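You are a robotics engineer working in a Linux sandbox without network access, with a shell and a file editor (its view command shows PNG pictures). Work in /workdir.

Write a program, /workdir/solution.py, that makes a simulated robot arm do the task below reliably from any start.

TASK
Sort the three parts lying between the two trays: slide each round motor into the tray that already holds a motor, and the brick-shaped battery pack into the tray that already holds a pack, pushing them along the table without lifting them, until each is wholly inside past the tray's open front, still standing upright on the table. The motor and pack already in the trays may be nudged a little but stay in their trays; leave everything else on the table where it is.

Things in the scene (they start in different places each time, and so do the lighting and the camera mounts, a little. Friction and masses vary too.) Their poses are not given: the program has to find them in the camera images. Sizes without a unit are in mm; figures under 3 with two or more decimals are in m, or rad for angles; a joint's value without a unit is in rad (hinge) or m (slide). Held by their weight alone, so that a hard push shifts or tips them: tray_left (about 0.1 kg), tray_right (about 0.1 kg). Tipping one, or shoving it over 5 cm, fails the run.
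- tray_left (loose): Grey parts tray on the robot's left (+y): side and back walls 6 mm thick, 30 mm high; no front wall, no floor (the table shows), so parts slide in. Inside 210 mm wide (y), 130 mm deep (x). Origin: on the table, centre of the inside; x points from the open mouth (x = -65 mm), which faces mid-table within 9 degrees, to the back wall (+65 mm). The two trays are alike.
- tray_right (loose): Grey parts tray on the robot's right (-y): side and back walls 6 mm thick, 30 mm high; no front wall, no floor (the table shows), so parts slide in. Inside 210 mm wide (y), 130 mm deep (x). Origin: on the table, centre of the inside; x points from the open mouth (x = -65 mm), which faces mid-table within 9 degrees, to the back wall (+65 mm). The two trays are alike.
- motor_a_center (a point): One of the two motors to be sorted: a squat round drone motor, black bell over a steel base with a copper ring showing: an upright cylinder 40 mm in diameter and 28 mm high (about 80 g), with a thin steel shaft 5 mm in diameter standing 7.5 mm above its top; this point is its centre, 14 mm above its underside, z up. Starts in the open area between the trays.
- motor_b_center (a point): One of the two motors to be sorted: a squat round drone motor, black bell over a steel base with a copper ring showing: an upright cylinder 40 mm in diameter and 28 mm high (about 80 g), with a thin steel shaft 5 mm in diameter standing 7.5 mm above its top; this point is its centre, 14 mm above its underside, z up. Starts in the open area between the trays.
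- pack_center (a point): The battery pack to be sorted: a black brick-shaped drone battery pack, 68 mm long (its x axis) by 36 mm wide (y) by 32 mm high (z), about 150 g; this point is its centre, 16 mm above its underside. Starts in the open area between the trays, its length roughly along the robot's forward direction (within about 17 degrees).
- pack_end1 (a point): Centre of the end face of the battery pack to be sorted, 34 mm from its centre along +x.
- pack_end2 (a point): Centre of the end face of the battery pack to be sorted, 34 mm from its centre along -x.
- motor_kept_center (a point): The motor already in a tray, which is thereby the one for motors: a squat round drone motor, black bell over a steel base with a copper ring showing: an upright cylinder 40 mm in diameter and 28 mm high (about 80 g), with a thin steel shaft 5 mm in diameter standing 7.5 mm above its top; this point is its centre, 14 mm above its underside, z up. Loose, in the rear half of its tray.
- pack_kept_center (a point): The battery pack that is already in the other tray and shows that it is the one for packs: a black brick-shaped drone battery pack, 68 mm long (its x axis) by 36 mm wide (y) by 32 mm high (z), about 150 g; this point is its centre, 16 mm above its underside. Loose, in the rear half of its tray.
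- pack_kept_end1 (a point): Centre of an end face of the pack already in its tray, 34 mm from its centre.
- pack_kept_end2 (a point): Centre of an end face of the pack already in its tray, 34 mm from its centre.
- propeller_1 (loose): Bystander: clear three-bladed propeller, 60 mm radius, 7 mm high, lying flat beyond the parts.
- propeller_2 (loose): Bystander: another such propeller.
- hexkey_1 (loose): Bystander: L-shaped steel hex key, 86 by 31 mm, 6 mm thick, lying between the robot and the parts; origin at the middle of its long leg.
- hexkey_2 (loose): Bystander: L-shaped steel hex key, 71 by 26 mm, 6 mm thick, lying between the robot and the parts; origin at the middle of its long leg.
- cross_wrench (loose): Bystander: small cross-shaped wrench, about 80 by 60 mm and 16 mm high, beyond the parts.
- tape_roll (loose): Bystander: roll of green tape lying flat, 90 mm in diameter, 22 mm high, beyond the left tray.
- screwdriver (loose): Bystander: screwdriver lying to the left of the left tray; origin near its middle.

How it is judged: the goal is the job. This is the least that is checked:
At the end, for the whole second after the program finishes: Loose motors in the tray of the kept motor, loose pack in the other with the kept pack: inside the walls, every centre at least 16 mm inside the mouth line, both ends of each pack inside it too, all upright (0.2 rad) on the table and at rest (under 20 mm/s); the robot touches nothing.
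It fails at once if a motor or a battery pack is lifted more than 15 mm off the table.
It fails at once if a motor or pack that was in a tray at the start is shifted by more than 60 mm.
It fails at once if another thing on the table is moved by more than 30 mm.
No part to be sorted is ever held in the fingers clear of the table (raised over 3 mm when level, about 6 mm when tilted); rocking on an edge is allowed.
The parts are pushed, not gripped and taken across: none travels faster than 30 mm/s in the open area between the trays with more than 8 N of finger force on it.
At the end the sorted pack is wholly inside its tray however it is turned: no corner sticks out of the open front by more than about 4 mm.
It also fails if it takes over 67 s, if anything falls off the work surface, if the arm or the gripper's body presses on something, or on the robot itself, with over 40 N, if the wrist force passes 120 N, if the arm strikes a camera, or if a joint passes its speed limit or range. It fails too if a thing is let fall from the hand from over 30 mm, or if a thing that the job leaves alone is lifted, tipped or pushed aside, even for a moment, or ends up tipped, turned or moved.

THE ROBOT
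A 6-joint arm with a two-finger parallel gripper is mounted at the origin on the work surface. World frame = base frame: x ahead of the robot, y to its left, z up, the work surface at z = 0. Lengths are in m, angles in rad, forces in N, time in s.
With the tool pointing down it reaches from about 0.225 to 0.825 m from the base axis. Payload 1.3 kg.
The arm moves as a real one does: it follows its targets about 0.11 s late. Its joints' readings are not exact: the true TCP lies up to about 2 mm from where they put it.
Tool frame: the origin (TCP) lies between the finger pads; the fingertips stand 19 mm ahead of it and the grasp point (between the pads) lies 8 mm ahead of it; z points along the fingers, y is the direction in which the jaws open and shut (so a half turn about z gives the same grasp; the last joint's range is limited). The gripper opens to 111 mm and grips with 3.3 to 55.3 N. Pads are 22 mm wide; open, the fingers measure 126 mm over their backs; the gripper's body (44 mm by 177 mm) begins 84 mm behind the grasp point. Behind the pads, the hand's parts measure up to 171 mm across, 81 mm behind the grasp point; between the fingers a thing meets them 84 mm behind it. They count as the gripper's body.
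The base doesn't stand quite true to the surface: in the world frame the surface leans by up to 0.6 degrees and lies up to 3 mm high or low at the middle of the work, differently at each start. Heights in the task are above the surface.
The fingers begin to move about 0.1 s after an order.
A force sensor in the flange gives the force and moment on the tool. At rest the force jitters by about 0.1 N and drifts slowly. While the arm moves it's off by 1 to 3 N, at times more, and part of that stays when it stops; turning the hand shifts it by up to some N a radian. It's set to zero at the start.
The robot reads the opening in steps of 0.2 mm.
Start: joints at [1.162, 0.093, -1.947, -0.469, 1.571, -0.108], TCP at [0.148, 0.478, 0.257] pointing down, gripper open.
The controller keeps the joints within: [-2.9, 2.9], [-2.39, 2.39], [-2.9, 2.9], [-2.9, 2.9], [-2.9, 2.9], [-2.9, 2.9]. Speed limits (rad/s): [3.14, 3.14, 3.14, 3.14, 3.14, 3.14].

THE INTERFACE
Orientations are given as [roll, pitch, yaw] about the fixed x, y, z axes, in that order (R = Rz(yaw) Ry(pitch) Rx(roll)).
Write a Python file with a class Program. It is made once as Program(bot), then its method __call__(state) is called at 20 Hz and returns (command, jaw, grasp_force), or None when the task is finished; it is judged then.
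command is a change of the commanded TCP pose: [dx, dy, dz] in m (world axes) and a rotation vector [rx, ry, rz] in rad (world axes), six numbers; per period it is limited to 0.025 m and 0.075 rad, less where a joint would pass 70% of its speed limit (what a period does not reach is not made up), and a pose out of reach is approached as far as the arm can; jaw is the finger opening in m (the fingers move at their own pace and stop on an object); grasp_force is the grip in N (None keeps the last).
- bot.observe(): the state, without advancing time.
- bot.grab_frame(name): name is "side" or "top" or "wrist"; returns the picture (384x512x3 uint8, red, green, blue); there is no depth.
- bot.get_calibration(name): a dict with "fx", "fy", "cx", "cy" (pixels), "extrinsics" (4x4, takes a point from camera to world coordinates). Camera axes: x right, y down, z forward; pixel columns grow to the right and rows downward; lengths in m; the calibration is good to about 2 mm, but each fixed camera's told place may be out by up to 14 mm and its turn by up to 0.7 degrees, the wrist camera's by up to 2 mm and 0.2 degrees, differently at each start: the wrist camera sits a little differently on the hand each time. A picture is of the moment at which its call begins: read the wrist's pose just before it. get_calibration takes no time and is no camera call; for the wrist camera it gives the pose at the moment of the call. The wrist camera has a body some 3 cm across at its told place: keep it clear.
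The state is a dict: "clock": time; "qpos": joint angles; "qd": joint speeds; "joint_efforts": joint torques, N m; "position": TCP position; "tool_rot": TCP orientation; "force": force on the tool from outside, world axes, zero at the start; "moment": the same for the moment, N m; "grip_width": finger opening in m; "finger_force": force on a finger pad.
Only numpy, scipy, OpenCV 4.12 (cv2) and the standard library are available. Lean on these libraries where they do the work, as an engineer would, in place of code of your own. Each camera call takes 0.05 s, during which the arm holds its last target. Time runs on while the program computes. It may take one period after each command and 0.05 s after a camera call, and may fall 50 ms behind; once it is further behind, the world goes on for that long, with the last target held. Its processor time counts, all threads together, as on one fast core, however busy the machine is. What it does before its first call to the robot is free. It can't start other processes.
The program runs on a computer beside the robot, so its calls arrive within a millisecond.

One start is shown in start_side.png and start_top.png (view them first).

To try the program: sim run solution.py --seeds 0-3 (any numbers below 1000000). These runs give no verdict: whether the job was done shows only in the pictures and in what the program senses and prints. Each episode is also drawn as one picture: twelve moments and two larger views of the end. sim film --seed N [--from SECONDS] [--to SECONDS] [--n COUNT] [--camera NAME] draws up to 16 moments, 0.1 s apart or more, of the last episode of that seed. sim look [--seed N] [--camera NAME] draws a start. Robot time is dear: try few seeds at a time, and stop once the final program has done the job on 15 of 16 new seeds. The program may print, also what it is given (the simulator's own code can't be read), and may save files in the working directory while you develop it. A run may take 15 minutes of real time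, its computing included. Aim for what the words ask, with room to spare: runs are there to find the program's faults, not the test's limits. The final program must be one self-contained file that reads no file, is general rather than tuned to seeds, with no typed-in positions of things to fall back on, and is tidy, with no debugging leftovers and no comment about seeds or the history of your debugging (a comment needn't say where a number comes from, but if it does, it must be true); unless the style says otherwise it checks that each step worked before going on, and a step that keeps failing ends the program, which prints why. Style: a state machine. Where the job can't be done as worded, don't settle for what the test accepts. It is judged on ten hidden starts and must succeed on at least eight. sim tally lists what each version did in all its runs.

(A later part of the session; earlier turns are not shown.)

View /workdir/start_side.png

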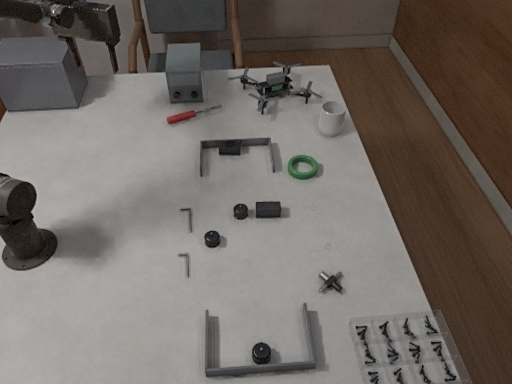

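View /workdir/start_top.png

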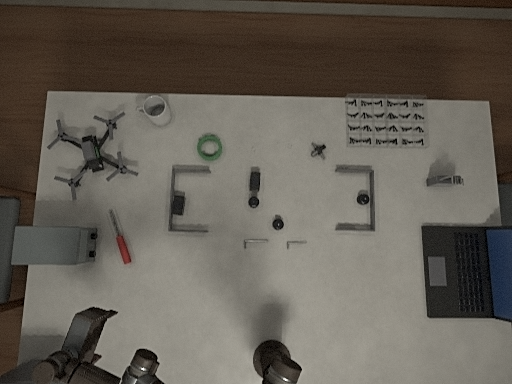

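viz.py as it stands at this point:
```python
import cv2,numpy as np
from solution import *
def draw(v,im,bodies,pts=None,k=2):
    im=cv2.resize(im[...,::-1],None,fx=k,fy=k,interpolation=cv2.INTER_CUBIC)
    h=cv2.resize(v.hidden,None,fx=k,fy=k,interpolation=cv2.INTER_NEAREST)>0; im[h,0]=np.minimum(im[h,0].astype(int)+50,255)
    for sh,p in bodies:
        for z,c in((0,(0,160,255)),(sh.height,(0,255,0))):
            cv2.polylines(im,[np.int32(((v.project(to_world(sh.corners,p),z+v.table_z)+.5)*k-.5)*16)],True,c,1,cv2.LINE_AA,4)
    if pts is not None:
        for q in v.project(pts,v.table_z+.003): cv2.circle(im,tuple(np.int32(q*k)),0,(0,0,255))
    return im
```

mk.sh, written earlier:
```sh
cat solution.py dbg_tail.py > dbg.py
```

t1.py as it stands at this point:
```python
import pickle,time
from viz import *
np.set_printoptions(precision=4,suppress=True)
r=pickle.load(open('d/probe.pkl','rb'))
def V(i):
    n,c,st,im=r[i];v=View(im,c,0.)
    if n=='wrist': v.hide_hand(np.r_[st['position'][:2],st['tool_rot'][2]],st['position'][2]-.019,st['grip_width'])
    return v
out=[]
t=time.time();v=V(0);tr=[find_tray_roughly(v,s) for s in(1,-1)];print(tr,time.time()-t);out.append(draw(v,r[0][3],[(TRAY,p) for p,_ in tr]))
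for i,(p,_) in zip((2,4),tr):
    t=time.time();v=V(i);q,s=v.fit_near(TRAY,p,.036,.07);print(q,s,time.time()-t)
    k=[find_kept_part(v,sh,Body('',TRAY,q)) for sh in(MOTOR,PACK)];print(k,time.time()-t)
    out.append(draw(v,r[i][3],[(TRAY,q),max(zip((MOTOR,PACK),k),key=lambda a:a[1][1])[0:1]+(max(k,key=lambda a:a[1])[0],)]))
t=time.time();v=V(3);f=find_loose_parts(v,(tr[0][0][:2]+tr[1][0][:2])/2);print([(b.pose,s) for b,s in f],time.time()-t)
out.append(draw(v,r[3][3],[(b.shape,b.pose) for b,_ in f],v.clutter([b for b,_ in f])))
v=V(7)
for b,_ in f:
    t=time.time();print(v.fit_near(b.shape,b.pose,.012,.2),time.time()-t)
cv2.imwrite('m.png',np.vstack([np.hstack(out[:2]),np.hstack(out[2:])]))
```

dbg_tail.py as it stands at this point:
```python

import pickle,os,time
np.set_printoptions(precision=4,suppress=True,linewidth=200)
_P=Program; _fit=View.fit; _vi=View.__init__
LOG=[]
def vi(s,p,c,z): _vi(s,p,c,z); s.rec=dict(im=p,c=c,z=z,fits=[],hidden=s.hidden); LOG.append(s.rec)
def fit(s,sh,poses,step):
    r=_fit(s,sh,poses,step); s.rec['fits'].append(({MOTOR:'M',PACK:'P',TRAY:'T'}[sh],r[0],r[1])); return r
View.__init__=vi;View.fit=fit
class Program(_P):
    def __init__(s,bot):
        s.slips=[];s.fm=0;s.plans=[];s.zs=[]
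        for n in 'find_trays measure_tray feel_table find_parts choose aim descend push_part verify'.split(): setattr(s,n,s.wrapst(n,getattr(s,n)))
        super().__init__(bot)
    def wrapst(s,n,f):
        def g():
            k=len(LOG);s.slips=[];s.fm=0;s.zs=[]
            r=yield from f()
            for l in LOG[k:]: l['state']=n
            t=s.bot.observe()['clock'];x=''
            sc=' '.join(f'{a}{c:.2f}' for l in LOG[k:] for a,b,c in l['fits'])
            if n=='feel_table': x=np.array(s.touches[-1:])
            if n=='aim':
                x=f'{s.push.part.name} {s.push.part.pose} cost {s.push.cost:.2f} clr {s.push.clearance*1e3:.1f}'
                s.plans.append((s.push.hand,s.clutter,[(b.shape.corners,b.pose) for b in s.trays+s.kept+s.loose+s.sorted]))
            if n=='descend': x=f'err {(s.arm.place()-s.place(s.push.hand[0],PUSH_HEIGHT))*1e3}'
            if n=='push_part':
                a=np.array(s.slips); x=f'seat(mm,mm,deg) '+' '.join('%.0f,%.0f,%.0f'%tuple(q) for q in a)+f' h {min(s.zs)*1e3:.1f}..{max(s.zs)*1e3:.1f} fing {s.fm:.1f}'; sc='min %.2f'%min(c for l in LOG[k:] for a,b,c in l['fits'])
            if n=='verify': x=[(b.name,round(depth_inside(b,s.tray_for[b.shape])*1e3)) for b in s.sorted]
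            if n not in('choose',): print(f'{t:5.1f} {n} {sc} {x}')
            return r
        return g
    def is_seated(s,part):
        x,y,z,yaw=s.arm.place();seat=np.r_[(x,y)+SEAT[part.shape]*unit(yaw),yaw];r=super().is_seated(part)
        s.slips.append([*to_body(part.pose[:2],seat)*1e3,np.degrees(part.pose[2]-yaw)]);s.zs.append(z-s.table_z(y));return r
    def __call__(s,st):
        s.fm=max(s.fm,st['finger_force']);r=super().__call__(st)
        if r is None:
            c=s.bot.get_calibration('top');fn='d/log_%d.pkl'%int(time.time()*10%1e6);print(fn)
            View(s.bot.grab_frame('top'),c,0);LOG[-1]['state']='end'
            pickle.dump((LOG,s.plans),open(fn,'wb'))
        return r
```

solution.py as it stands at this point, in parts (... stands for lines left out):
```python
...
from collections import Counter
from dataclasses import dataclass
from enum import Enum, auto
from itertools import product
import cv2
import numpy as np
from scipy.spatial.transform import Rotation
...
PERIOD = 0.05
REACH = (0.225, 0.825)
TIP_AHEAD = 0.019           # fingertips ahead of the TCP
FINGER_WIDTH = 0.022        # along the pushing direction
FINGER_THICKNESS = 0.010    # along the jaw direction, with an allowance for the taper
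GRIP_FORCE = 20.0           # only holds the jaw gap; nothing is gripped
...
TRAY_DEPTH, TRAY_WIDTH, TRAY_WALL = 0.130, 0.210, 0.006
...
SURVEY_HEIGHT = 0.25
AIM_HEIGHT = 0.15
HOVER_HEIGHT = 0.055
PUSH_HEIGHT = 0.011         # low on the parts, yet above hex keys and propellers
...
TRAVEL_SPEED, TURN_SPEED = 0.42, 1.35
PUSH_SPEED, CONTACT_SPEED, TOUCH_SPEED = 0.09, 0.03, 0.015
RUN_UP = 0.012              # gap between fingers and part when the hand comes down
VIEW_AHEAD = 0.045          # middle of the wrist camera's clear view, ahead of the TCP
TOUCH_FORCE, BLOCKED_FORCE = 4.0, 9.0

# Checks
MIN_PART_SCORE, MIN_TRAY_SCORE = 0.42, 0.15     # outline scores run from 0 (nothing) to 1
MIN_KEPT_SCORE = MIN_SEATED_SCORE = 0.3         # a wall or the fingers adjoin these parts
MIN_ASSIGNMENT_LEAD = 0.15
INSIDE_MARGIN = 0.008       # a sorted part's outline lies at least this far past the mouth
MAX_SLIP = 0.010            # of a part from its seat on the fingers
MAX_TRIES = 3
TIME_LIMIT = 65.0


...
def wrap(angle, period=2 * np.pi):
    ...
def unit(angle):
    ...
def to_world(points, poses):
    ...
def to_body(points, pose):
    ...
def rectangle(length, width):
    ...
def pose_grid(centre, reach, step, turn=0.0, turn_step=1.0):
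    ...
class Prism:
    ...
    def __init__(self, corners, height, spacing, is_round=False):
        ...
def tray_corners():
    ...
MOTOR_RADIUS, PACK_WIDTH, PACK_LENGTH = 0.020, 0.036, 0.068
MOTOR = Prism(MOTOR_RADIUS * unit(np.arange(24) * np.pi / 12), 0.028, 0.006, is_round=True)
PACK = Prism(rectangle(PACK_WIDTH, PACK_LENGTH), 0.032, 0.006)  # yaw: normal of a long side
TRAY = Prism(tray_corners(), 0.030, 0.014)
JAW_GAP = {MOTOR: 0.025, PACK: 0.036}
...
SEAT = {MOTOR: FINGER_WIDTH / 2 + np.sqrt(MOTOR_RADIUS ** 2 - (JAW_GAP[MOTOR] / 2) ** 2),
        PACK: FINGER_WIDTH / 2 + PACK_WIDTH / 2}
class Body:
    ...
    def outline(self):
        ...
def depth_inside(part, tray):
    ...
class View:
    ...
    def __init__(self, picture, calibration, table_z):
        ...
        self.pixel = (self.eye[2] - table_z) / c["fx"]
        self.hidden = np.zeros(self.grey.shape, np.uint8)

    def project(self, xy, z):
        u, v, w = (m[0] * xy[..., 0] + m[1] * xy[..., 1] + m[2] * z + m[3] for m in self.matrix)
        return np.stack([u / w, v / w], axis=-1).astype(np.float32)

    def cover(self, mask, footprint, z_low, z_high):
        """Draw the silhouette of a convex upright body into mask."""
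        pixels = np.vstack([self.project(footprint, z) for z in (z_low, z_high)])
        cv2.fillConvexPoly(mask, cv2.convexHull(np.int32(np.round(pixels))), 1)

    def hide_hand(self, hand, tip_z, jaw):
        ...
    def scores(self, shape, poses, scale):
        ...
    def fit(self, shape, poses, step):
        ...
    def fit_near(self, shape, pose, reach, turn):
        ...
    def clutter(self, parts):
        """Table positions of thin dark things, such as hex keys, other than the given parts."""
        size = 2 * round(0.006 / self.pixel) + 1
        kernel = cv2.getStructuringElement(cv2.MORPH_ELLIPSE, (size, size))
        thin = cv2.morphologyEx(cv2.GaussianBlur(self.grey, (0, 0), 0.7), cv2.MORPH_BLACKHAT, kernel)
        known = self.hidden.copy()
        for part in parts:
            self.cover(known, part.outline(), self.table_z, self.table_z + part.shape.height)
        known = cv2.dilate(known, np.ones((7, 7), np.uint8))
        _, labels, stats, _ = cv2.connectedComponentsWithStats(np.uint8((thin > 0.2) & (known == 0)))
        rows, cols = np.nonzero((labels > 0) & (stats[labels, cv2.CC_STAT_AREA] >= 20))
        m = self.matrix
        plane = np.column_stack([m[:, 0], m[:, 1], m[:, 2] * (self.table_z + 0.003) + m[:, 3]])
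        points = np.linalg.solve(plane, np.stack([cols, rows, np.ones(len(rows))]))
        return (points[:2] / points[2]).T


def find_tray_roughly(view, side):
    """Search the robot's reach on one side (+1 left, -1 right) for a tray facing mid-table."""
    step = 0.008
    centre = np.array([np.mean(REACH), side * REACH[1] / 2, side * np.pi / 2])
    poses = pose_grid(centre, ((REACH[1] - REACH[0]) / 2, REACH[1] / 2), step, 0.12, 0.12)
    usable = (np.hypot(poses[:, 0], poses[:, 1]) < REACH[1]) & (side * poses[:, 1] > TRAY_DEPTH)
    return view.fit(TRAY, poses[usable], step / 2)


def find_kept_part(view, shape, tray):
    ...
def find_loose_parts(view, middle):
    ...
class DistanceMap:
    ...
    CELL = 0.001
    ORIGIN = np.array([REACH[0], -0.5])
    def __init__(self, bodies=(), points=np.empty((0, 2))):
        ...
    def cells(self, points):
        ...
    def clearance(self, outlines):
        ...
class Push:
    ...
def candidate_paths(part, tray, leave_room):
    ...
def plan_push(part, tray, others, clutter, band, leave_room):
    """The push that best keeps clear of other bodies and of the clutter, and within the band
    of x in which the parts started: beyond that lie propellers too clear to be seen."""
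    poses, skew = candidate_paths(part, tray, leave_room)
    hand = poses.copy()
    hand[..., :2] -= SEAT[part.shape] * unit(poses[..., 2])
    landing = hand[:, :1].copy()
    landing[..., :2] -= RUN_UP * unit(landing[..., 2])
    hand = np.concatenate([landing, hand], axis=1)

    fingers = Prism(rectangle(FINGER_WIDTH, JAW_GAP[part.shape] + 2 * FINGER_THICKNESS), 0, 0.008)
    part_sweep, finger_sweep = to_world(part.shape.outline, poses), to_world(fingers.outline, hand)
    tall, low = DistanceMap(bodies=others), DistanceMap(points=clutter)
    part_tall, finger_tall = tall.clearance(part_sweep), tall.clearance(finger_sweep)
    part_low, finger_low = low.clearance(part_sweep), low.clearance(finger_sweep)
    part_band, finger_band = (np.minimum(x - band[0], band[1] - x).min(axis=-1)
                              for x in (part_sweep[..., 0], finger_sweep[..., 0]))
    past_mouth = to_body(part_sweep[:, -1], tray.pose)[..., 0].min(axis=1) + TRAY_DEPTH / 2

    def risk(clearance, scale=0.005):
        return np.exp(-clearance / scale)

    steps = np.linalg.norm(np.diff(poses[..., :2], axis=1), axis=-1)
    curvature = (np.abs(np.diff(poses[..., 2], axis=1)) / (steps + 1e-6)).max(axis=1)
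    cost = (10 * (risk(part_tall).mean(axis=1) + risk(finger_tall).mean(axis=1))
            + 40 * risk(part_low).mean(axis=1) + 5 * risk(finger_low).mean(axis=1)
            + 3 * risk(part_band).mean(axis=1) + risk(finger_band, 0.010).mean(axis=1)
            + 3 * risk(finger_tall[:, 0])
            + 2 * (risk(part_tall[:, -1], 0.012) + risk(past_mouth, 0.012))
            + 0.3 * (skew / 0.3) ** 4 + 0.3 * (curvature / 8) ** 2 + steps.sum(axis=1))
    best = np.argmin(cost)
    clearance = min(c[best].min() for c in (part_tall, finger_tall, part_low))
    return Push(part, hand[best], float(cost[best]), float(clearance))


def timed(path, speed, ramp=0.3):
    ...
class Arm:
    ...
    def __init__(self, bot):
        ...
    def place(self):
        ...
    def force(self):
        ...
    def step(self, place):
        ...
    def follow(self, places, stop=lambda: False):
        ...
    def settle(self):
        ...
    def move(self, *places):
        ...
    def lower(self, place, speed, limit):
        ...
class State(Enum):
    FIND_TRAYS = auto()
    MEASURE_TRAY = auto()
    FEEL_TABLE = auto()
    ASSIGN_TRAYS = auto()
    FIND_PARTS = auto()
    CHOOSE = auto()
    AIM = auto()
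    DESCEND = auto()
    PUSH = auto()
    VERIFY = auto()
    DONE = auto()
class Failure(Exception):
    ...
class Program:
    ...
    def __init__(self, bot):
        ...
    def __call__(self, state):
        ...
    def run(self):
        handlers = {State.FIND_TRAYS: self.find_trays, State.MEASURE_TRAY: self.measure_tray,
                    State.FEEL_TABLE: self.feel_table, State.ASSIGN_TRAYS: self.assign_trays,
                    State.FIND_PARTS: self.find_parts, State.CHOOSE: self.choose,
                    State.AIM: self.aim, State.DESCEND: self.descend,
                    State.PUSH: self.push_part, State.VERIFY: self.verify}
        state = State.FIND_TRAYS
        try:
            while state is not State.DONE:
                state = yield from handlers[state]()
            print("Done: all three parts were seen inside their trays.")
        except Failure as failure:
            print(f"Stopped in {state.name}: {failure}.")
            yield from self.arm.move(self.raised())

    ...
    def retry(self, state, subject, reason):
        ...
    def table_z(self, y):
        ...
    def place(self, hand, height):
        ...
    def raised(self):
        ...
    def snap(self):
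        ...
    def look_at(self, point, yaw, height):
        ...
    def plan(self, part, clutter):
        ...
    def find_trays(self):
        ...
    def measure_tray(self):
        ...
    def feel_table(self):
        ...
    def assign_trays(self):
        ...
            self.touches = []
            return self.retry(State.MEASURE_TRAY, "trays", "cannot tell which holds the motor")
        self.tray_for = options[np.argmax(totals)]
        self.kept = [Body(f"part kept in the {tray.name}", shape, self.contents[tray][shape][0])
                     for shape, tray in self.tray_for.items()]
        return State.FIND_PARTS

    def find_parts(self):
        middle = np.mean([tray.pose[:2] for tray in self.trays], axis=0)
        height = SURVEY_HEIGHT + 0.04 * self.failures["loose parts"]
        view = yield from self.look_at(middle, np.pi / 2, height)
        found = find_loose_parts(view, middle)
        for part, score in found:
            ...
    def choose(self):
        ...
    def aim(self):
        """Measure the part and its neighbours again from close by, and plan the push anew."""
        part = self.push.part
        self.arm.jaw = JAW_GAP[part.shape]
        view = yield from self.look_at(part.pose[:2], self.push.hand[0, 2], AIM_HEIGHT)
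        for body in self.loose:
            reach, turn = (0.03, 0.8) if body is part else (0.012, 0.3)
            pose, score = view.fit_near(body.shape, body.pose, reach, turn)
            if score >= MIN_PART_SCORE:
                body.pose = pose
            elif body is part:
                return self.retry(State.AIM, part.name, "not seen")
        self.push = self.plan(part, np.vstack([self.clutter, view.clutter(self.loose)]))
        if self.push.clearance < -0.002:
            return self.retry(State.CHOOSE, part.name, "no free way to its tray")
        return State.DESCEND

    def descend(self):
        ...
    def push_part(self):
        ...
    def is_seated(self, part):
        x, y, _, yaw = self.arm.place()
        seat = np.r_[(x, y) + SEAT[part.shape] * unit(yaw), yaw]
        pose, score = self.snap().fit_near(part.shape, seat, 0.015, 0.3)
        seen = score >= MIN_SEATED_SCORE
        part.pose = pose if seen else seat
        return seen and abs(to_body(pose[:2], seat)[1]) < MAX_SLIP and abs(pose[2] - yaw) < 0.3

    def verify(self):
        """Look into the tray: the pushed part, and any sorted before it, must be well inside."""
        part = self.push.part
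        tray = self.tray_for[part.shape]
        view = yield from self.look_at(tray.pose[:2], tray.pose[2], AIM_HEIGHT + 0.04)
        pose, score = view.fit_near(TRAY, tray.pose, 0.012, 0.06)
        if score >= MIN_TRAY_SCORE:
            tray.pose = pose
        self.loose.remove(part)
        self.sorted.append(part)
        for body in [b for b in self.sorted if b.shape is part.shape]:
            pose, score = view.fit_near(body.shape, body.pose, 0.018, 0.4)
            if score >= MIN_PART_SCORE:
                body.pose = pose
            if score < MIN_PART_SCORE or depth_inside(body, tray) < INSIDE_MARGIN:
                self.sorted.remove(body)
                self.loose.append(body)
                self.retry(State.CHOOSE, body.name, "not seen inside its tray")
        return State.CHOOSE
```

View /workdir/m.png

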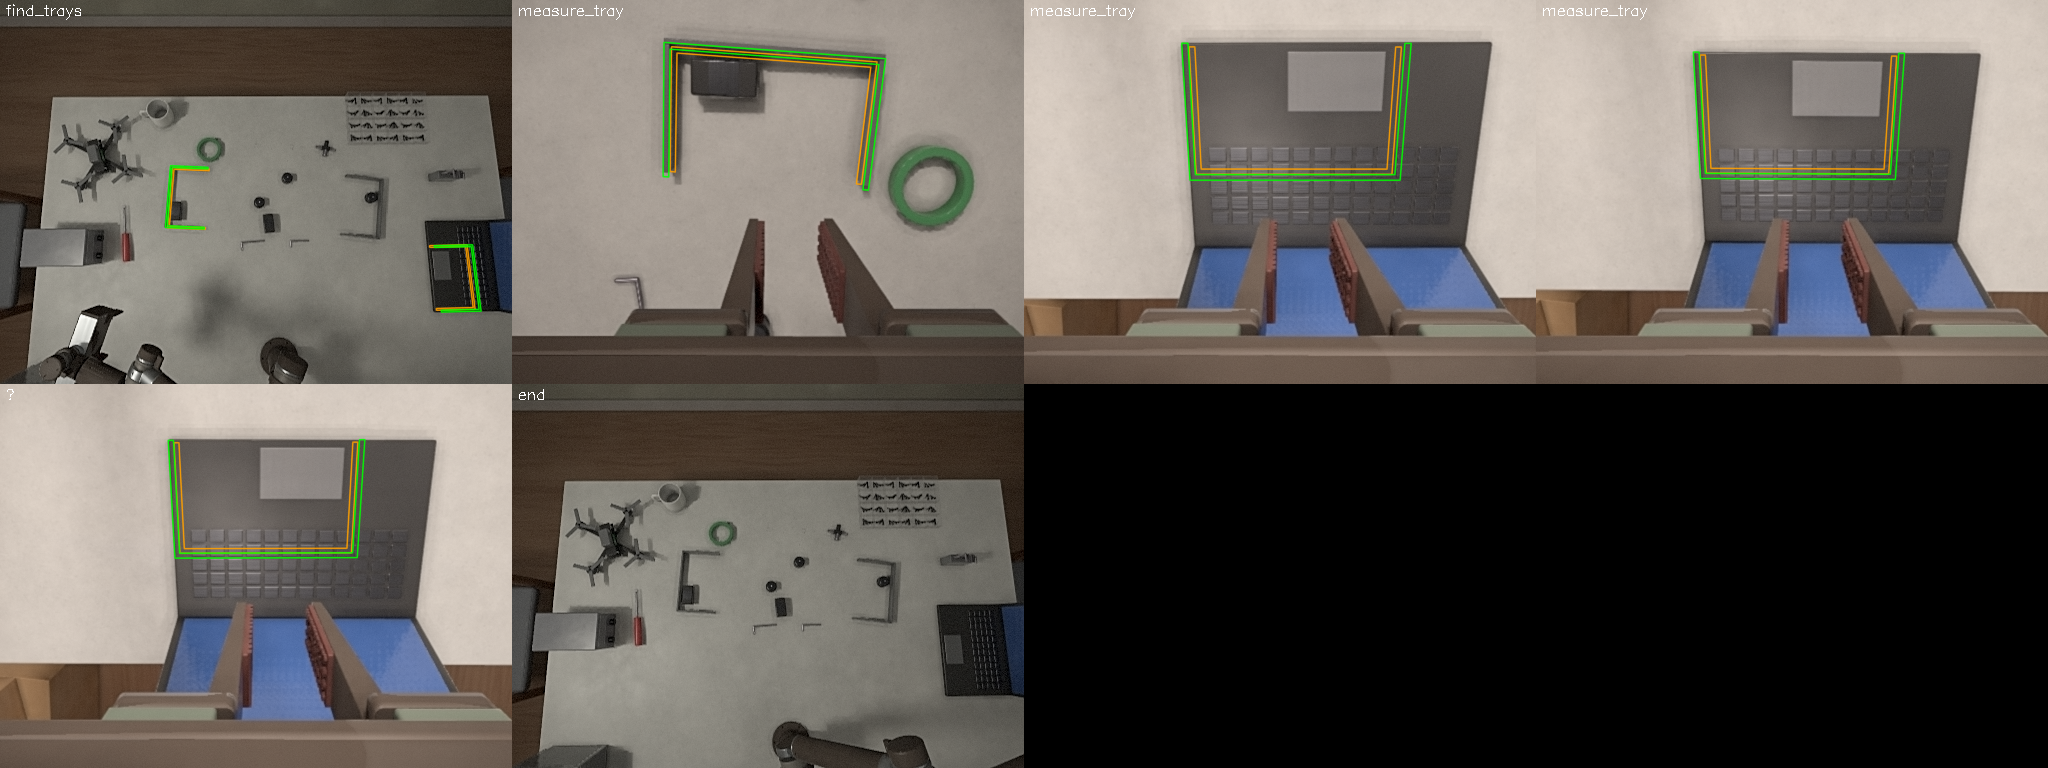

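```bash
cd /workdir; python3 - <<'E'
s=open('solution.py').read()
def rep(a,b):
    global s
    assert s.count(a)==1,a
    s=s.replace(a,b)
rep("""    usable = (np.hypot(poses[:, 0], poses[:, 1]) < REACH[1]) & (side * poses[:, 1] > TRAY_DEPTH)
    return view.fit(TRAY, poses[usable], step / 2)
""","""    poses = poses[(np.hypot(poses[:, 0], poses[:, 1]) < REACH[1]) & (side * poses[:, 1] > TRAY_DEPTH)]
    # Bare table shows in a tray's front half and before its mouth.
    floor = pose_grid(np.array([-TRAY_DEPTH / 2, 0, 0]), (0.04, 0.08), 0.04)[:, :2]
    shades = view.shade(to_world(floor, poses))
    bare = shades.min(axis=1) > np.median(shades) - 0.5
    return view.fit(TRAY, poses[bare], step / 2)
""")
rep("""    def cover(self""","""    def shade(self, points):
        \"\"\"Log brightness of the picture at points (m, n, 2) of the table.\"\"\"
        return cv2.remap(self.grey, self.project(points, self.table_z), None, cv2.INTER_LINEAR)

    def cover(self""")
rep("(thin > 0.2)","(thin > 0.12)")
rep("MIN_PART_SCORE, MIN_TRAY_SCORE = 0.42, 0.15     #","MIN_PART_SCORE, MIN_TRAY_SCORE = 0.35, 0.25     #")
rep("MIN_KEPT_SCORE = MIN_SEATED_SCORE = 0.3         # a wall or the fingers adjoin these parts\n","MIN_KEPT_SCORE = 0.28       # the dark back wall may adjoin a kept part\nMIN_NEIGHBOUR_SCORE = 0.6   # a neighbour's pose is renewed only from a full, clear view\n")
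rep("seen = score >= MIN_SEATED_SCORE","seen = score >= MIN_PART_SCORE")
rep("""            reach, turn = (0.03, 0.8) if body is part else (0.012, 0.3)
""","""            reach, turn, needed = (0.03, 0.8, MIN_PART_SCORE) if body is part else (0.012, 0.3, MIN_NEIGHBOUR_SCORE)
""")
rep("""            if score >= MIN_PART_SCORE:
                body.pose = pose
            elif""","""            if score >= needed:
                body.pose = pose
            elif""")
open('solution.py','w').write(s)
E
sed -i "s/int(time.time()\*10%1e6)/int(time.time()*1e3%1e8)/" dbg_tail.py
for s in $(seq 12 47); do sim look --seed $s --camera top >/dev/null; done; ls pics | grep -c look
cat > t2.py <<'E'
import pickle,glob
from viz import *
c=pickle.load(open('d/probe.pkl','rb'))[0][1]
out=[]
for i in [*range(1,13),*range(15,51)]:
    im=cv2.imread(f'pics/look_{i}.png')[...,::-1].copy();v=View(im,c,0)
    r=[find_tray_roughly(v,s) for s in(1,-1)];print(i,*[(p.round(3),round(s,2)) for p,s in r])
    out.append(draw(v,im,[(TRAY,p) for p,_ in r],k=1)[130:270,140:410])
cv2.imwrite('m.png',np.vstack([np.hstack(out[i:i+6]) for i in range(0,48,6)]))
out=[]
for f in sorted(glob.glob('d/log*')):
    for l in pickle.load(open(f,'rb'))[0]:
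        if l.get('state')=='find_parts' or l.get('state')=='aim' and l['fits'][0][0]=='P' and l['fits'][0][2]>.65:
            v=View(l['im'],l['c'],l['z']);v.hidden=l['hidden'];B=[Body('',{'M':MOTOR,'P':PACK}[a],b) for a,b,c in l['fits']]
            out.append(draw(v,l['im'],[],v.clutter(B),k=1))
while len(out)%4: out.append(out[0]*0)
cv2.imwrite('m2.png',np.vstack([np.hstack(out[i:i+4]) for i in range(0,len(out),4)]))
E
python3 t2.py
```

View /workdir/m.png

View /workdir/m2.png

```text
50
1 (array([0.54 , 0.318, 1.474]), 0.61) (array([ 0.564, -0.256, -1.489]), 0.56)
2 (array([0.522, 0.337, 1.759]), 0.66) (array([ 0.542, -0.28 , -1.54 ]), 0.55)
3 (array([0.52 , 0.314, 1.474]), 0.78) (array([ 0.545, -0.258, -1.691]), 0.58)
4 (array([0.527, 0.28 , 1.616]), 0.68) (array([ 0.534, -0.298, -1.668]), 0.5)
5 (array([0.548, 0.302, 1.458]), 0.59) (array([ 0.542, -0.3  , -1.676]), 0.55)
6 (array([0.548, 0.338, 1.571]), 0.78) (array([ 0.536, -0.284, -1.668]), 0.61)
7 (array([0.526, 0.318, 1.563]), 0.56) (array([ 0.562, -0.27 , -1.616]), 0.59)
8 (array([0.536, 0.322, 1.496]), 0.78) (array([ 0.524, -0.29 , -1.466]), 0.68)
9 (array([0.531, 0.374, 1.691]), 0.39) (array([ 0.562, -0.268, -1.601]), 0.66)
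10 (array([0.539, 0.304, 1.714]), 0.65) (array([ 0.561, -0.258, -1.398]), 0.43)
11 (array([0.584, 0.312, 1.496]), 0.55) (array([ 0.56 , -0.278, -1.42 ]), 0.49)
12 (array([0.507, 0.298, 1.481]), 0.63) (array([ 0.537, -0.276, -1.645]), 0.66)
15 (array([0.515, 0.366, 1.466]), 0.45) (array([ 0.532, -0.284, -1.691]), 0.82)
16 (array([0.55 , 0.33 , 1.556]), 0.71) (array([ 0.536, -0.263, -1.683]), 0.58)
17 (array([0.56 , 0.328, 1.691]), 0.48) (array([ 0.56 , -0.271, -1.502]), 0.72)
18 (array([0.55 , 0.32 , 1.466]), 0.54) (array([ 0.551, -0.31 , -1.616]), 0.71)
19 (array([0.514, 0.31 , 1.594]), 0.5) (array([ 0.549, -0.318, -1.42 ]), 0.68)
20 (array([0.558, 0.286, 1.548]), 0.68) (array([ 0.533, -0.308, -1.525]), 0.6)
21 (array([0.553, 0.314, 1.458]), 0.53) (array([ 0.6  , -0.29 , -1.556]), 0.49)
22 (array([0.516, 0.362, 1.458]), 0.53) (array([ 0.528, -0.255, -1.525]), 0.69)
23 (array([0.562, 0.354, 1.519]), 0.42) (array([ 0.547, -0.263, -1.563]), 0.47)
24 (array([0.522, 0.344, 1.504]), 0.63) (array([ 0.543, -0.243, -1.653]), 0.65)
25 (array([0.518, 0.288, 1.668]), 0.79) (array([ 0.546, -0.282, -1.436]), 0.66)
26 (array([0.556, 0.322, 1.466]), 0.55) (array([ 0.559, -0.26 , -1.668]), 0.71)
27 (array([0.521, 0.294, 1.586]), 0.75) (array([ 0.536, -0.314, -1.698]), 0.47)
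28 (array([0.523, 0.284, 1.586]), 0.41) (array([ 0.547, -0.29 , -1.466]), 0.56)
29 (array([0.541, 0.296, 1.653]), 0.61) (array([ 0.565, -0.28 , -1.638]), 0.51)
30 (array([0.56 , 0.294, 1.533]), 0.66) (array([ 0.578, -0.275, -1.653]), 0.68)
31 (array([0.528, 0.314, 1.466]), 0.52) (array([ 0.502, -0.306, -1.42 ]), 0.64)
32 (array([0.495, 0.296, 1.571]), 0.73) (array([ 0.535, -0.336, -1.571]), 0.6)
33 (array([0.495, 0.308, 1.676]), 0.52) (array([ 0.556, -0.264, -1.609]), 0.75)
34 (array([0.544, 0.312, 1.578]), 0.48) (array([ 0.546, -0.284, -1.645]), 0.62)
35 (array([0.524, 0.326, 1.594]), 0.78) (array([ 0.583, -0.261, -1.466]), 0.67)
36 (array([0.554, 0.314, 1.518]), 0.69) (array([ 0.566, -0.308, -1.563]), 0.63)
37 (array([0.504, 0.33 , 1.66 ]), 0.47) (array([ 0.532, -0.261, -1.458]), 0.55)
38 (array([0.511, 0.312, 1.759]), 0.51) (array([ 0.531, -0.324, -1.413]), 0.58)
39 (array([0.516, 0.336, 1.571]), 0.62) (array([ 0.551, -0.262, -1.451]), 0.65)
40 (array([0.525, 0.306, 1.691]), 0.77) (array([ 0.537, -0.312, -1.645]), 0.61)
41 (array([0.551, 0.29 , 1.63 ]), 0.54) (array([ 0.579, -0.32 , -1.563]), 0.71)
42 (array([0.524, 0.324, 1.586]), 0.61) (array([ 0.55 , -0.252, -1.632]), 0.76)
43 (array([0.529, 0.308, 1.489]), 0.69) (array([ 0.551, -0.279, -1.571]), 0.57)
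44 (array([0.561, 0.338, 1.714]), 0.61) (array([ 0.576, -0.296, -1.518]), 0.59)
45 (array([0.557, 0.35 , 1.638]), 0.49) (array([ 0.525, -0.242, -1.504]), 0.63)
46 (array([0.523, 0.318, 1.624]), 0.62) (array([ 0.568, -0.272, -1.622]), 0.51)
47 (array([0.52 , 0.337, 1.714]), 0.74) (array([ 0.55 , -0.278, -1.645]), 0.48)
48 (array([0.553, 0.31 , 1.706]), 0.53) (array([ 0.553, -0.286, -1.51 ]), 0.47)
49 (array([0.574, 0.296, 1.653]), 0.52) (array([ 0.598, -0.302, -1.458]), 0.45)
50 (array([0.542, 0.328, 1.525]), 0.66) (array([ 0.592, -0.3  , -1.443]), 0.49)
```

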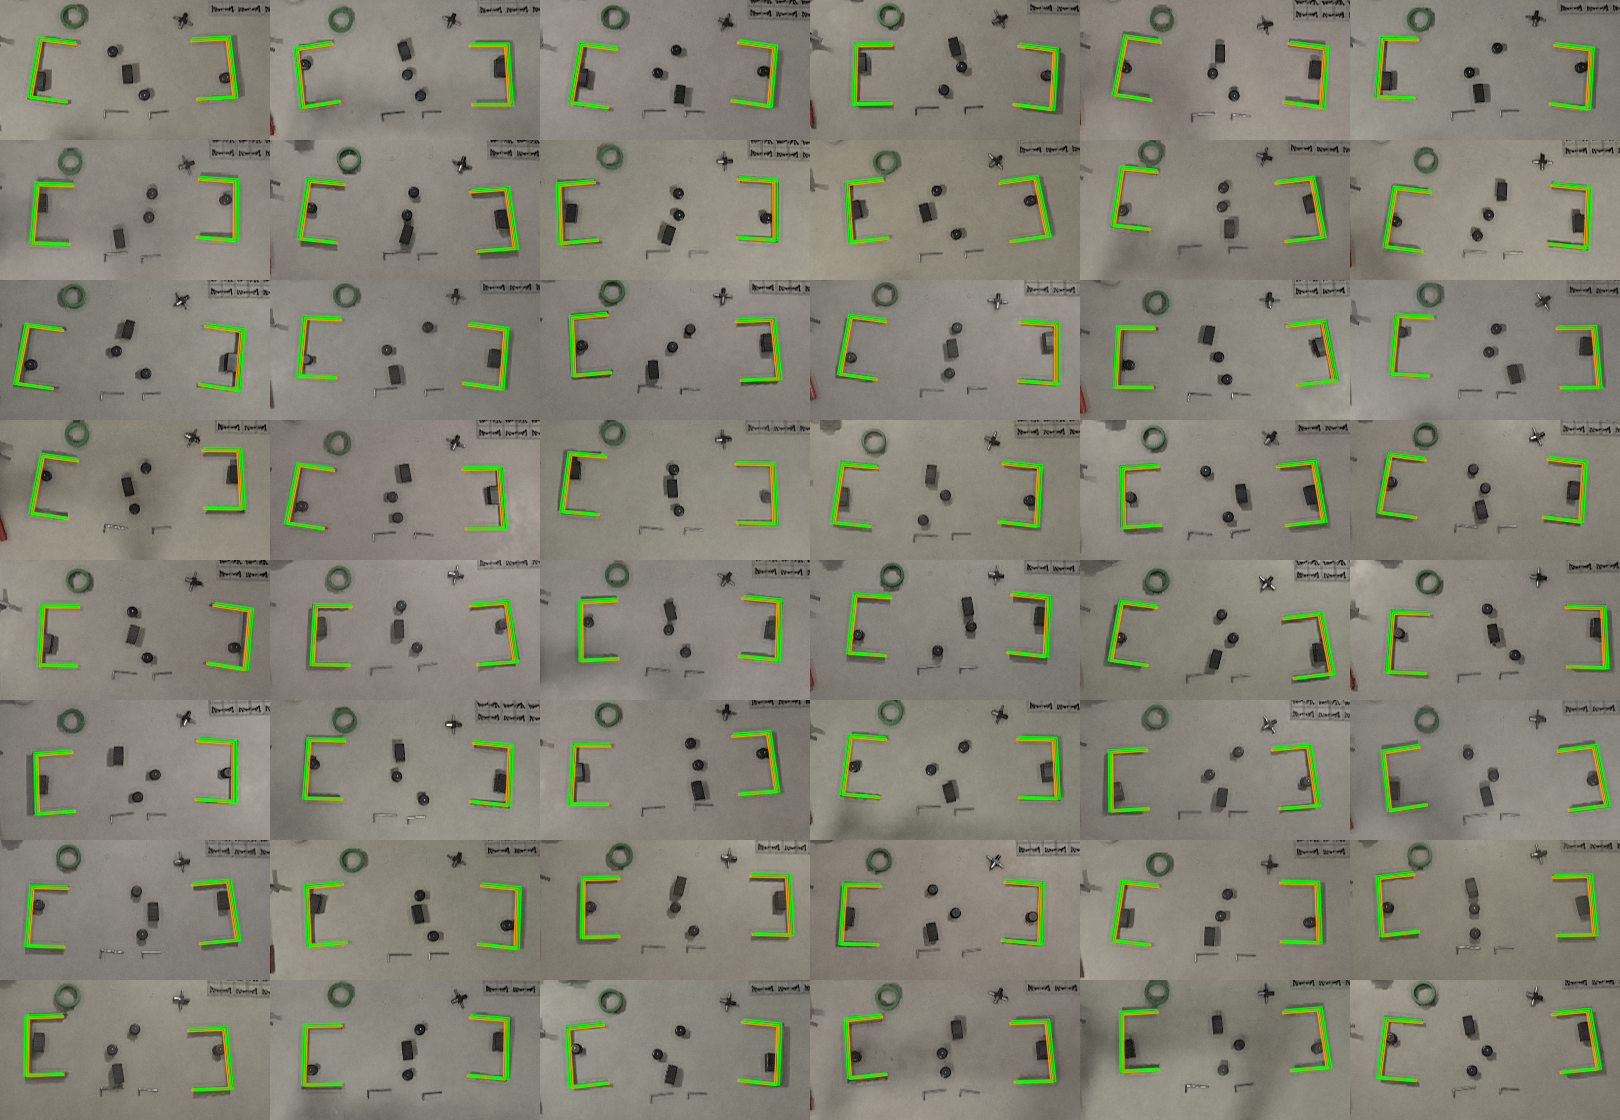

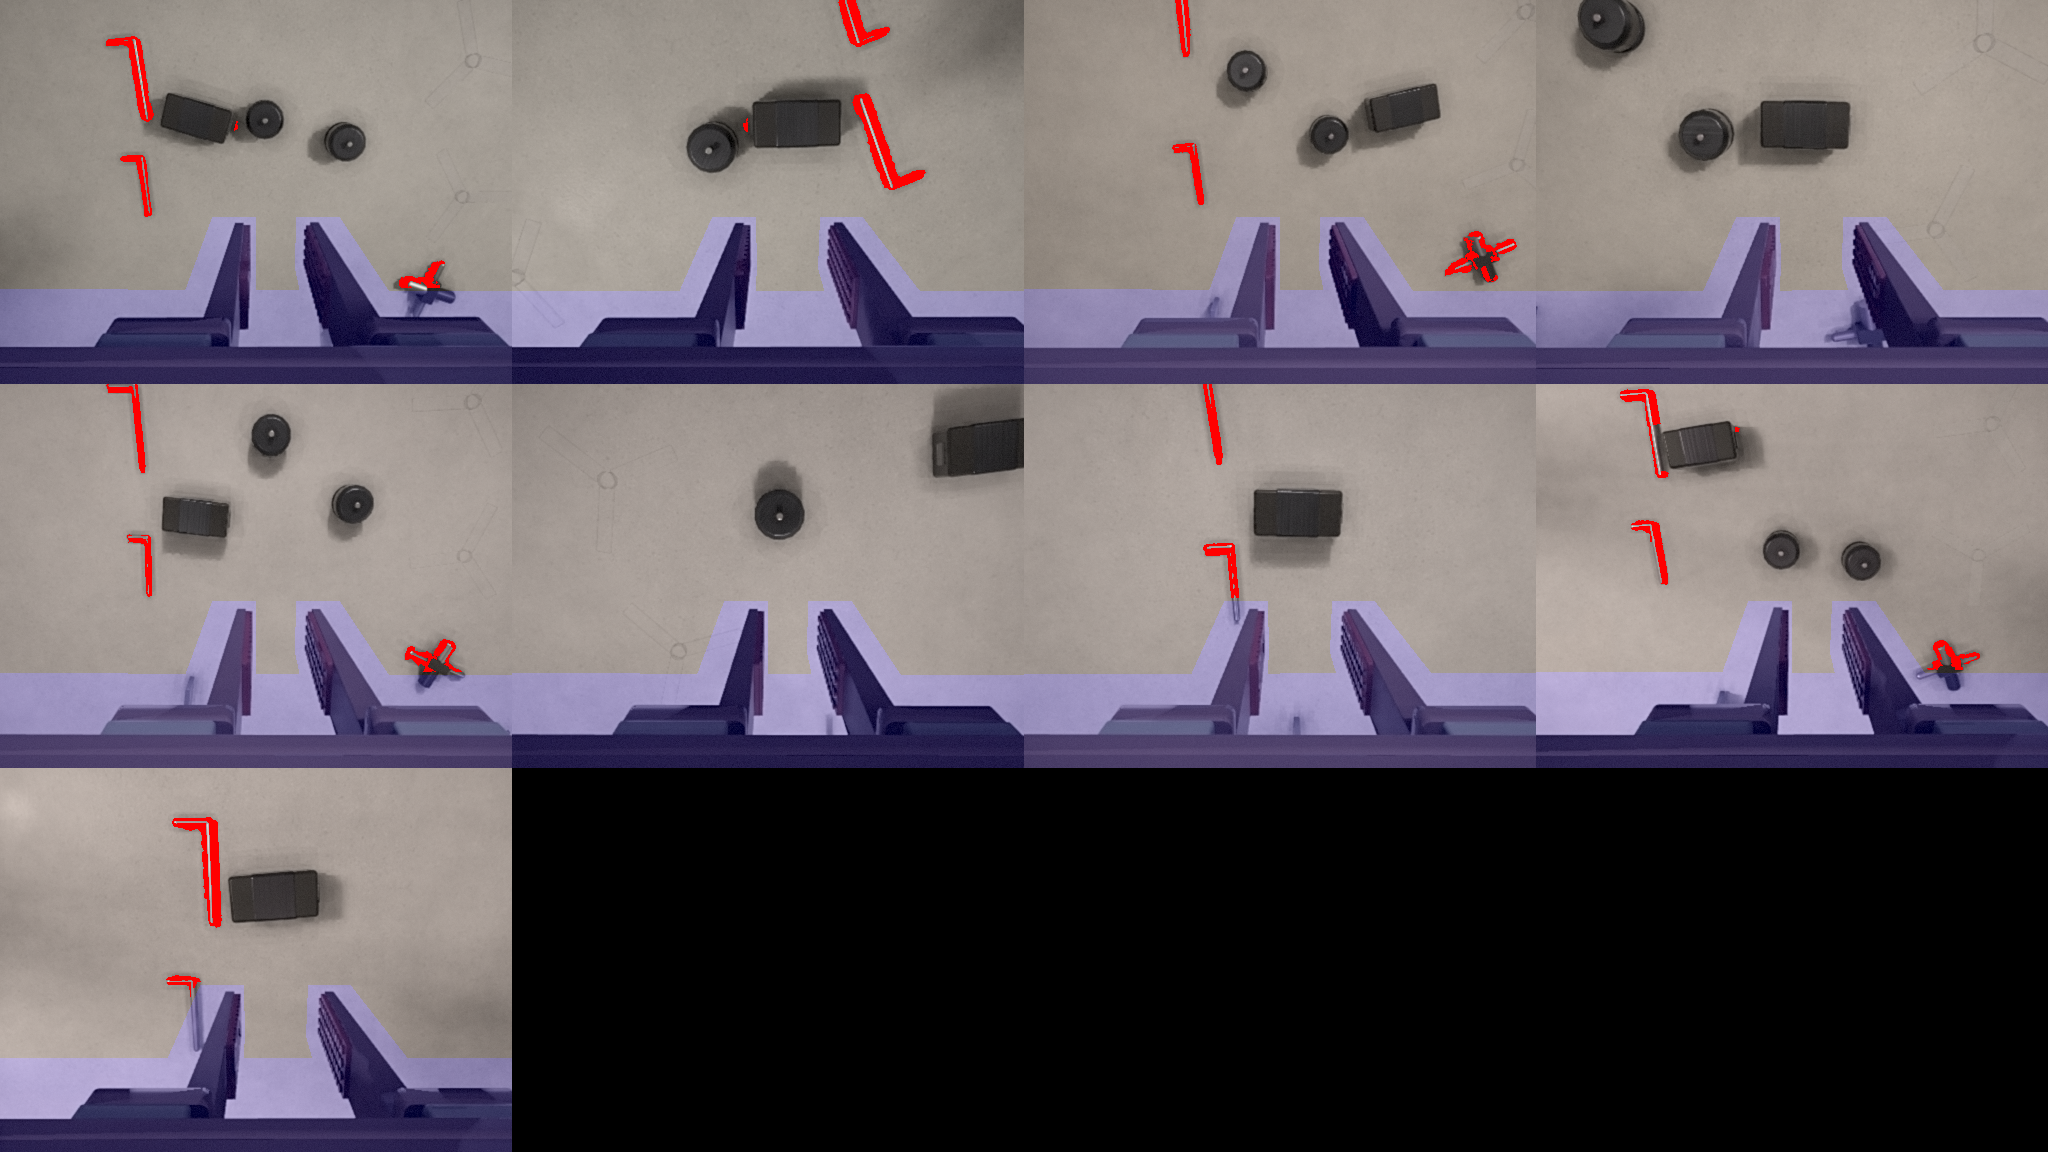

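```bash
cd /workdir; python3 - <<'E'
s=open('solution.py').read()
def rep(a,b):
    global s
    assert s.count(a)==1,a
    s=s.replace(a,b)
rep("np.median(shades) - 0.5","np.median(shades) - 0.65")
rep("CC_STAT_AREA] >= 20","CC_STAT_AREA] >= 40")
rep("""    tall, low = Dist""","""    # Bystanders lie outside the band; specks well within it are shadows of the parts.
    clutter = clutter[(clutter[:, 0] < band[0] + 0.012) | (clutter[:, 0] > band[1] - 0.012)]
    tall, low = Dist""")
open('solution.py','w').write(s)
E
sh mk.sh
cat dbg.py - > f1.py <<'E'
_Q=Program
class Program(_Q):
    n=0
    def is_seated(s,part):
        r=super().is_seated(part)
        if part.shape is PACK:
            s.n+=1
            if s.n==4: return False
        return r
E
cat dbg.py - > f2.py <<'E'
_Q=Program
class Program(_Q):
    n=0
    def descend(s):
        r=yield from super().descend()
        if s.n==0: s.push.hand=s.push.hand[:-8]
        s.n+=1
        return r
E
sim run dbg.py --seeds 5; sim run dbg.py --seeds 20; sim run f1.py --seeds 23; sim run f2.py --seeds 27
```

```text
seed 5: ran (54.89 s, 0.79 s of it while the program computed)
  peaks (forces smoothed over 0.04 s; joint_speed as a share of its limit): {'wrist_N': 15.65, 'joint_speed': 0.48}
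  printed:
      0.2 find_trays T0.75 T0.63 
      2.5 measure_tray T0.64 M0.26 P0.40 
      5.3 feel_table  [[0.2399 0.0012]]
      8.2 measure_tray T0.33 M0.77 P0.35 
     11.3 feel_table  [[-0.2193 -0.0029]]
     13.1 find_parts P0.68 M0.84 M0.77 
     16.5 aim P0.75 M0.86 M0.00 first motor [0.5282 0.0591 1.5708] cost 0.76 clr 18.0
     19.3 descend  err [ 0.2354 -0.5939  0.1311 -0.98  ]
     25.4 push_part min 0.62 seat(mm,mm,deg) 8,2,0 1,-1,0 1,-1,0 1,-1,0 1,-2,0 1,-2,0 1,-2,0 1,-1,0 1,-2,0 1,-2,0 h 9.5..12.3 fing 0.3
     27.0 verify T0.42 M0.82 [('first motor', 15)]
     30.8 aim P0.82 M0.63 pack [0.4546 0.0312 1.6786] cost 1.39 clr 21.0
     33.4 descend  err [0.0501 0.053  0.0608 0.6405]
     38.4 push_part min 0.55 seat(mm,mm,deg) 7,-1,0 2,1,1 2,1,1 -3,1,1 -3,-1,1 -3,-1,1 -3,-1,1 -3,-1,1 -3,1,0 h 10.3..11.4 fing 0.4
     39.8 verify T0.66 P0.74 [('first motor', 15), ('pack', 29)]
     43.8 aim M0.87 second motor [ 0.6173 -0.0441  1.5708] cost 1.78 clr 17.6
     46.5 descend  err [-0.0034  1.2906  0.0498  1.3712]
     51.8 push_part min 0.63 seat(mm,mm,deg) 11,3,0 1,-1,0 1,-1,0 1,-1,0 1,-1,0 1,-1,0 1,-1,0 1,-1,0 h 8.4..14.2 fing 0.2
     53.5 verify T0.51 M0.80 M0.83 [('first motor', 11), ('pack', 29), ('second motor', 20)]
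    Done: all three parts were seen inside their trays.
    d/log_17987576.pkl
seed 5 drawn, picture: /workdir/pics/film_8_5.png
1 run
seed 20: ran (47.95 s, 0.6 s of it while the program computed)
  peaks (forces smoothed over 0.04 s; joint_speed as a share of its limit): {'wrist_N': 15.78, 'joint_speed': 0.41}
  printed:
      0.2 find_trays T0.41 T0.56 
      2.2 measure_tray T0.37 M0.28 P0.59 
      4.9 feel_table  [[0.2509 0.0004]]
      7.5 measure_tray T0.50 M0.64 P0.31 
     10.2 feel_table  [[-0.2221  0.003 ]]
     12.0 find_parts P0.67 M0.65 M0.63 
     13.6 aim P0.73 M0.69 M0.64 pack [0.5392 0.0051 1.626 ] cost 0.84 clr 15.0
     16.2 descend  err [0.1351 0.8354 0.0821 0.8148]
     21.9 push_part min 0.56 seat(mm,mm,deg) 6,-1,1 -5,-1,0 -5,-1,0 -5,-1,0 -4,-1,0 -5,-1,0 -5,-1,0 -4,-1,0 -4,-1,0 h 8.0..12.5 fing 0.4
     23.3 verify T0.40 P0.61 [('pack', 28)]
     26.9 aim M0.74 M0.79 first motor [ 0.6082 -0.0016  1.5708] cost 1.22 clr 39.0
     29.5 descend  err [-0.0832  0.5636  0.0287  0.4473]
     34.6 push_part min 0.53 seat(mm,mm,deg) 12,3,0 -1,-1,0 -1,-1,0 -1,-1,0 -1,-1,0 -1,-0,0 -1,-0,0 -1,-1,0 -4,-2,0 h 8.7..14.3 fing 0.2
     36.0 verify T0.54 M0.68 [('pack', 28), ('first motor', 27)]
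     37.9 aim M0.73 second motor [ 0.4569 -0.0188  1.5708] cost 1.65 clr 29.4
     40.4 descend  err [0.023  0.8764 0.009  2.2685]
     45.2 push_part min 0.48 seat(mm,mm,deg) 9,2,0 -1,-1,0 -1,-1,0 -1,-1,0 -1,-1,0 -1,-1,0 -1,-1,0 -1,-1,0 h 10.6..11.0 fing 0.1
     46.5 verify T0.50 M0.70 M0.69 [('pack', 28), ('first motor', 26), ('second motor', 25)]
    Done: all three parts were seen inside their trays.
    d/log_18040082.pkl
seed 20 drawn, picture: /workdir/pics/film_9_20.png
1 run
seed 23: ran (56.11 s, 1.06 s of it while the program computed)
  peaks (forces smoothed over 0.04 s; joint_speed as a share of its limit): {'wrist_N': 11.32, 'joint_speed': 0.42}
  printed:
      0.2 find_trays T0.56 T0.74 
      2.2 measure_tray T0.46 M0.86 P0.37 
      4.6 feel_table  [[0.2456 0.0024]]
      7.1 measure_tray T0.51 M0.35 P0.73 
      9.7 feel_table  [[-0.2081  0.0048]]
     11.4 find_parts P0.69 M0.77 M0.82 
     12.9 aim P0.79 M0.78 M0.85 second motor [0.5368 0.008  1.5708] cost 0.87 clr 16.6
     15.7 descend  err [0.1304 0.594  0.1036 0.3025]
     21.5 push_part min 0.61 seat(mm,mm,deg) 5,-2,0 -1,-1,0 -2,-1,0 -2,-1,0 -2,-1,0 -2,-1,0 -2,-1,0 -2,-1,0 -2,-1,0 h 8.3..12.6 fing 0.2
     23.0 verify T0.49 M0.78 [('second motor', 28)]
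     26.3 aim P0.77 M0.78 pack [0.4544 0.0211 1.8318] cost 1.57 clr 19.0
     28.9 descend  err [-0.0085  0.2526  0.0485  0.3207]
    Trying again, pack: it slipped off the fingers.
     31.7 push_part min 0.55 seat(mm,mm,deg) 8,1,0 -1,2,1 -1,1,1 -1,2,0 h 10.5..11.1 fing 0.4
     33.6 aim P0.76 M0.73 pack [ 0.4819 -0.0731 -1.4368] cost 0.97 clr 21.0
     36.4 descend  err [-0.0174 -0.5769  0.0595 -0.9998]
     40.2 push_part min 0.52 seat(mm,mm,deg) 11,1,-1 -1,1,1 -1,2,0 -6,1,1 -5,1,0 -5,1,-1 h 10.5..11.0 fing 0.5
     41.6 verify T0.43 P0.62 [('second motor', 28), ('pack', 23)]
     45.6 aim M0.84 first motor [0.6067 0.0539 1.5708] cost 1.63 clr 25.6
     48.3 descend  err [-0.0293  0.1619  0.0335  0.5599]
     53.5 push_part min 0.61 seat(mm,mm,deg) 8,-1,0 -2,-1,0 -2,-1,0 -2,-1,0 -2,-1,0 -1,-1,0 -2,-1,0 -2,-1,0 h 8.7..14.9 fing 0.2
     54.7 verify T0.53 M0.79 M0.77 [('second motor', 28), ('pack', 23), ('first motor', 28)]
    Done: all three parts were seen inside their trays.
    d/log_18102631.pkl
seed 23 drawn, picture: /workdir/pics/film_10_23.png
1 run
seed 27: ran (54.31 s, 1.06 s of it while the program computed)
  peaks (forces smoothed over 0.04 s; joint_speed as a share of its limit): {'wrist_N': 9.98, 'joint_speed': 0.41}
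  printed:
      0.2 find_trays T0.65 T0.68 
      2.2 measure_tray T0.26 M0.88 P0.35 
      4.5 feel_table  [[0.2202 0.0036]]
      7.3 measure_tray T0.41 M0.35 P0.60 
      9.9 feel_table  [[-0.2086  0.0011]]
     11.7 find_parts P0.59 M0.75 M0.69 
     13.2 aim P0.67 M0.01 M0.77 second motor [ 0.5419 -0.0728  1.5708] cost 0.79 clr 16.2
     15.8 descend  err [-0.1436 -0.9928  0.0389 -2.1034]
     21.3 push_part min 0.54 seat(mm,mm,deg) 10,-2,0 -0,-2,0 -0,-2,0 -0,-2,0 -0,-2,0 -0,-2,0 -0,-2,0 -0,-2,0 -0,-2,0 h 8.3..13.4 fing 0.3
    Trying again, second motor: not seen inside its tray.
     22.7 verify T0.32 M0.79 []
     24.2 aim P0.00 M0.00 M0.85 second motor [0.577  0.2335 1.4257] cost 0.33 clr 46.0
     26.9 descend  err [-0.0537  0.0946  0.0306  1.3086]
     29.0 push_part min 0.65 seat(mm,mm,deg) 12,0,0 0,-1,0 -0,-2,0 h 9.7..10.9 fing 0.2
     30.3 verify T0.37 M0.78 [('second motor', 29)]
     32.2 aim P0.59 M0.82 first motor [0.4519 0.0476 1.5708] cost 1.92 clr 23.0
     34.8 descend  err [-0.0088 -0.5339  0.0456 -1.6165]
     39.6 push_part min 0.55 seat(mm,mm,deg) 12,1,0 -0,-2,0 -0,-2,0 -0,-2,0 -0,-2,0 -0,-2,0 -0,-2,0 -0,-2,0 h 10.5..11.0 fing 0.1
     41.0 verify T0.31 M0.80 M0.80 [('second motor', 32), ('first motor', 27)]
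     44.3 aim P0.85 pack [ 0.6128 -0.0621  1.7338] cost 1.34 clr 20.0
     47.0 descend  err [-0.0303  0.9136  0.0204  1.6261]
     51.5 push_part min 0.56 seat(mm,mm,deg) 8,-0,0 -4,1,0 -4,3,1 -4,3,0 -4,3,0 -4,3,0 -4,3,0 h 10.0..10.9 fing 0.5
     52.9 verify T0.35 P0.68 [('second motor', 32), ('first motor', 27), ('pack', 26)]
    Done: all three parts were seen inside their trays.
    d/log_18162307.pkl
seed 27 drawn, picture: /workdir/pics/film_11_27.png
1 run
```

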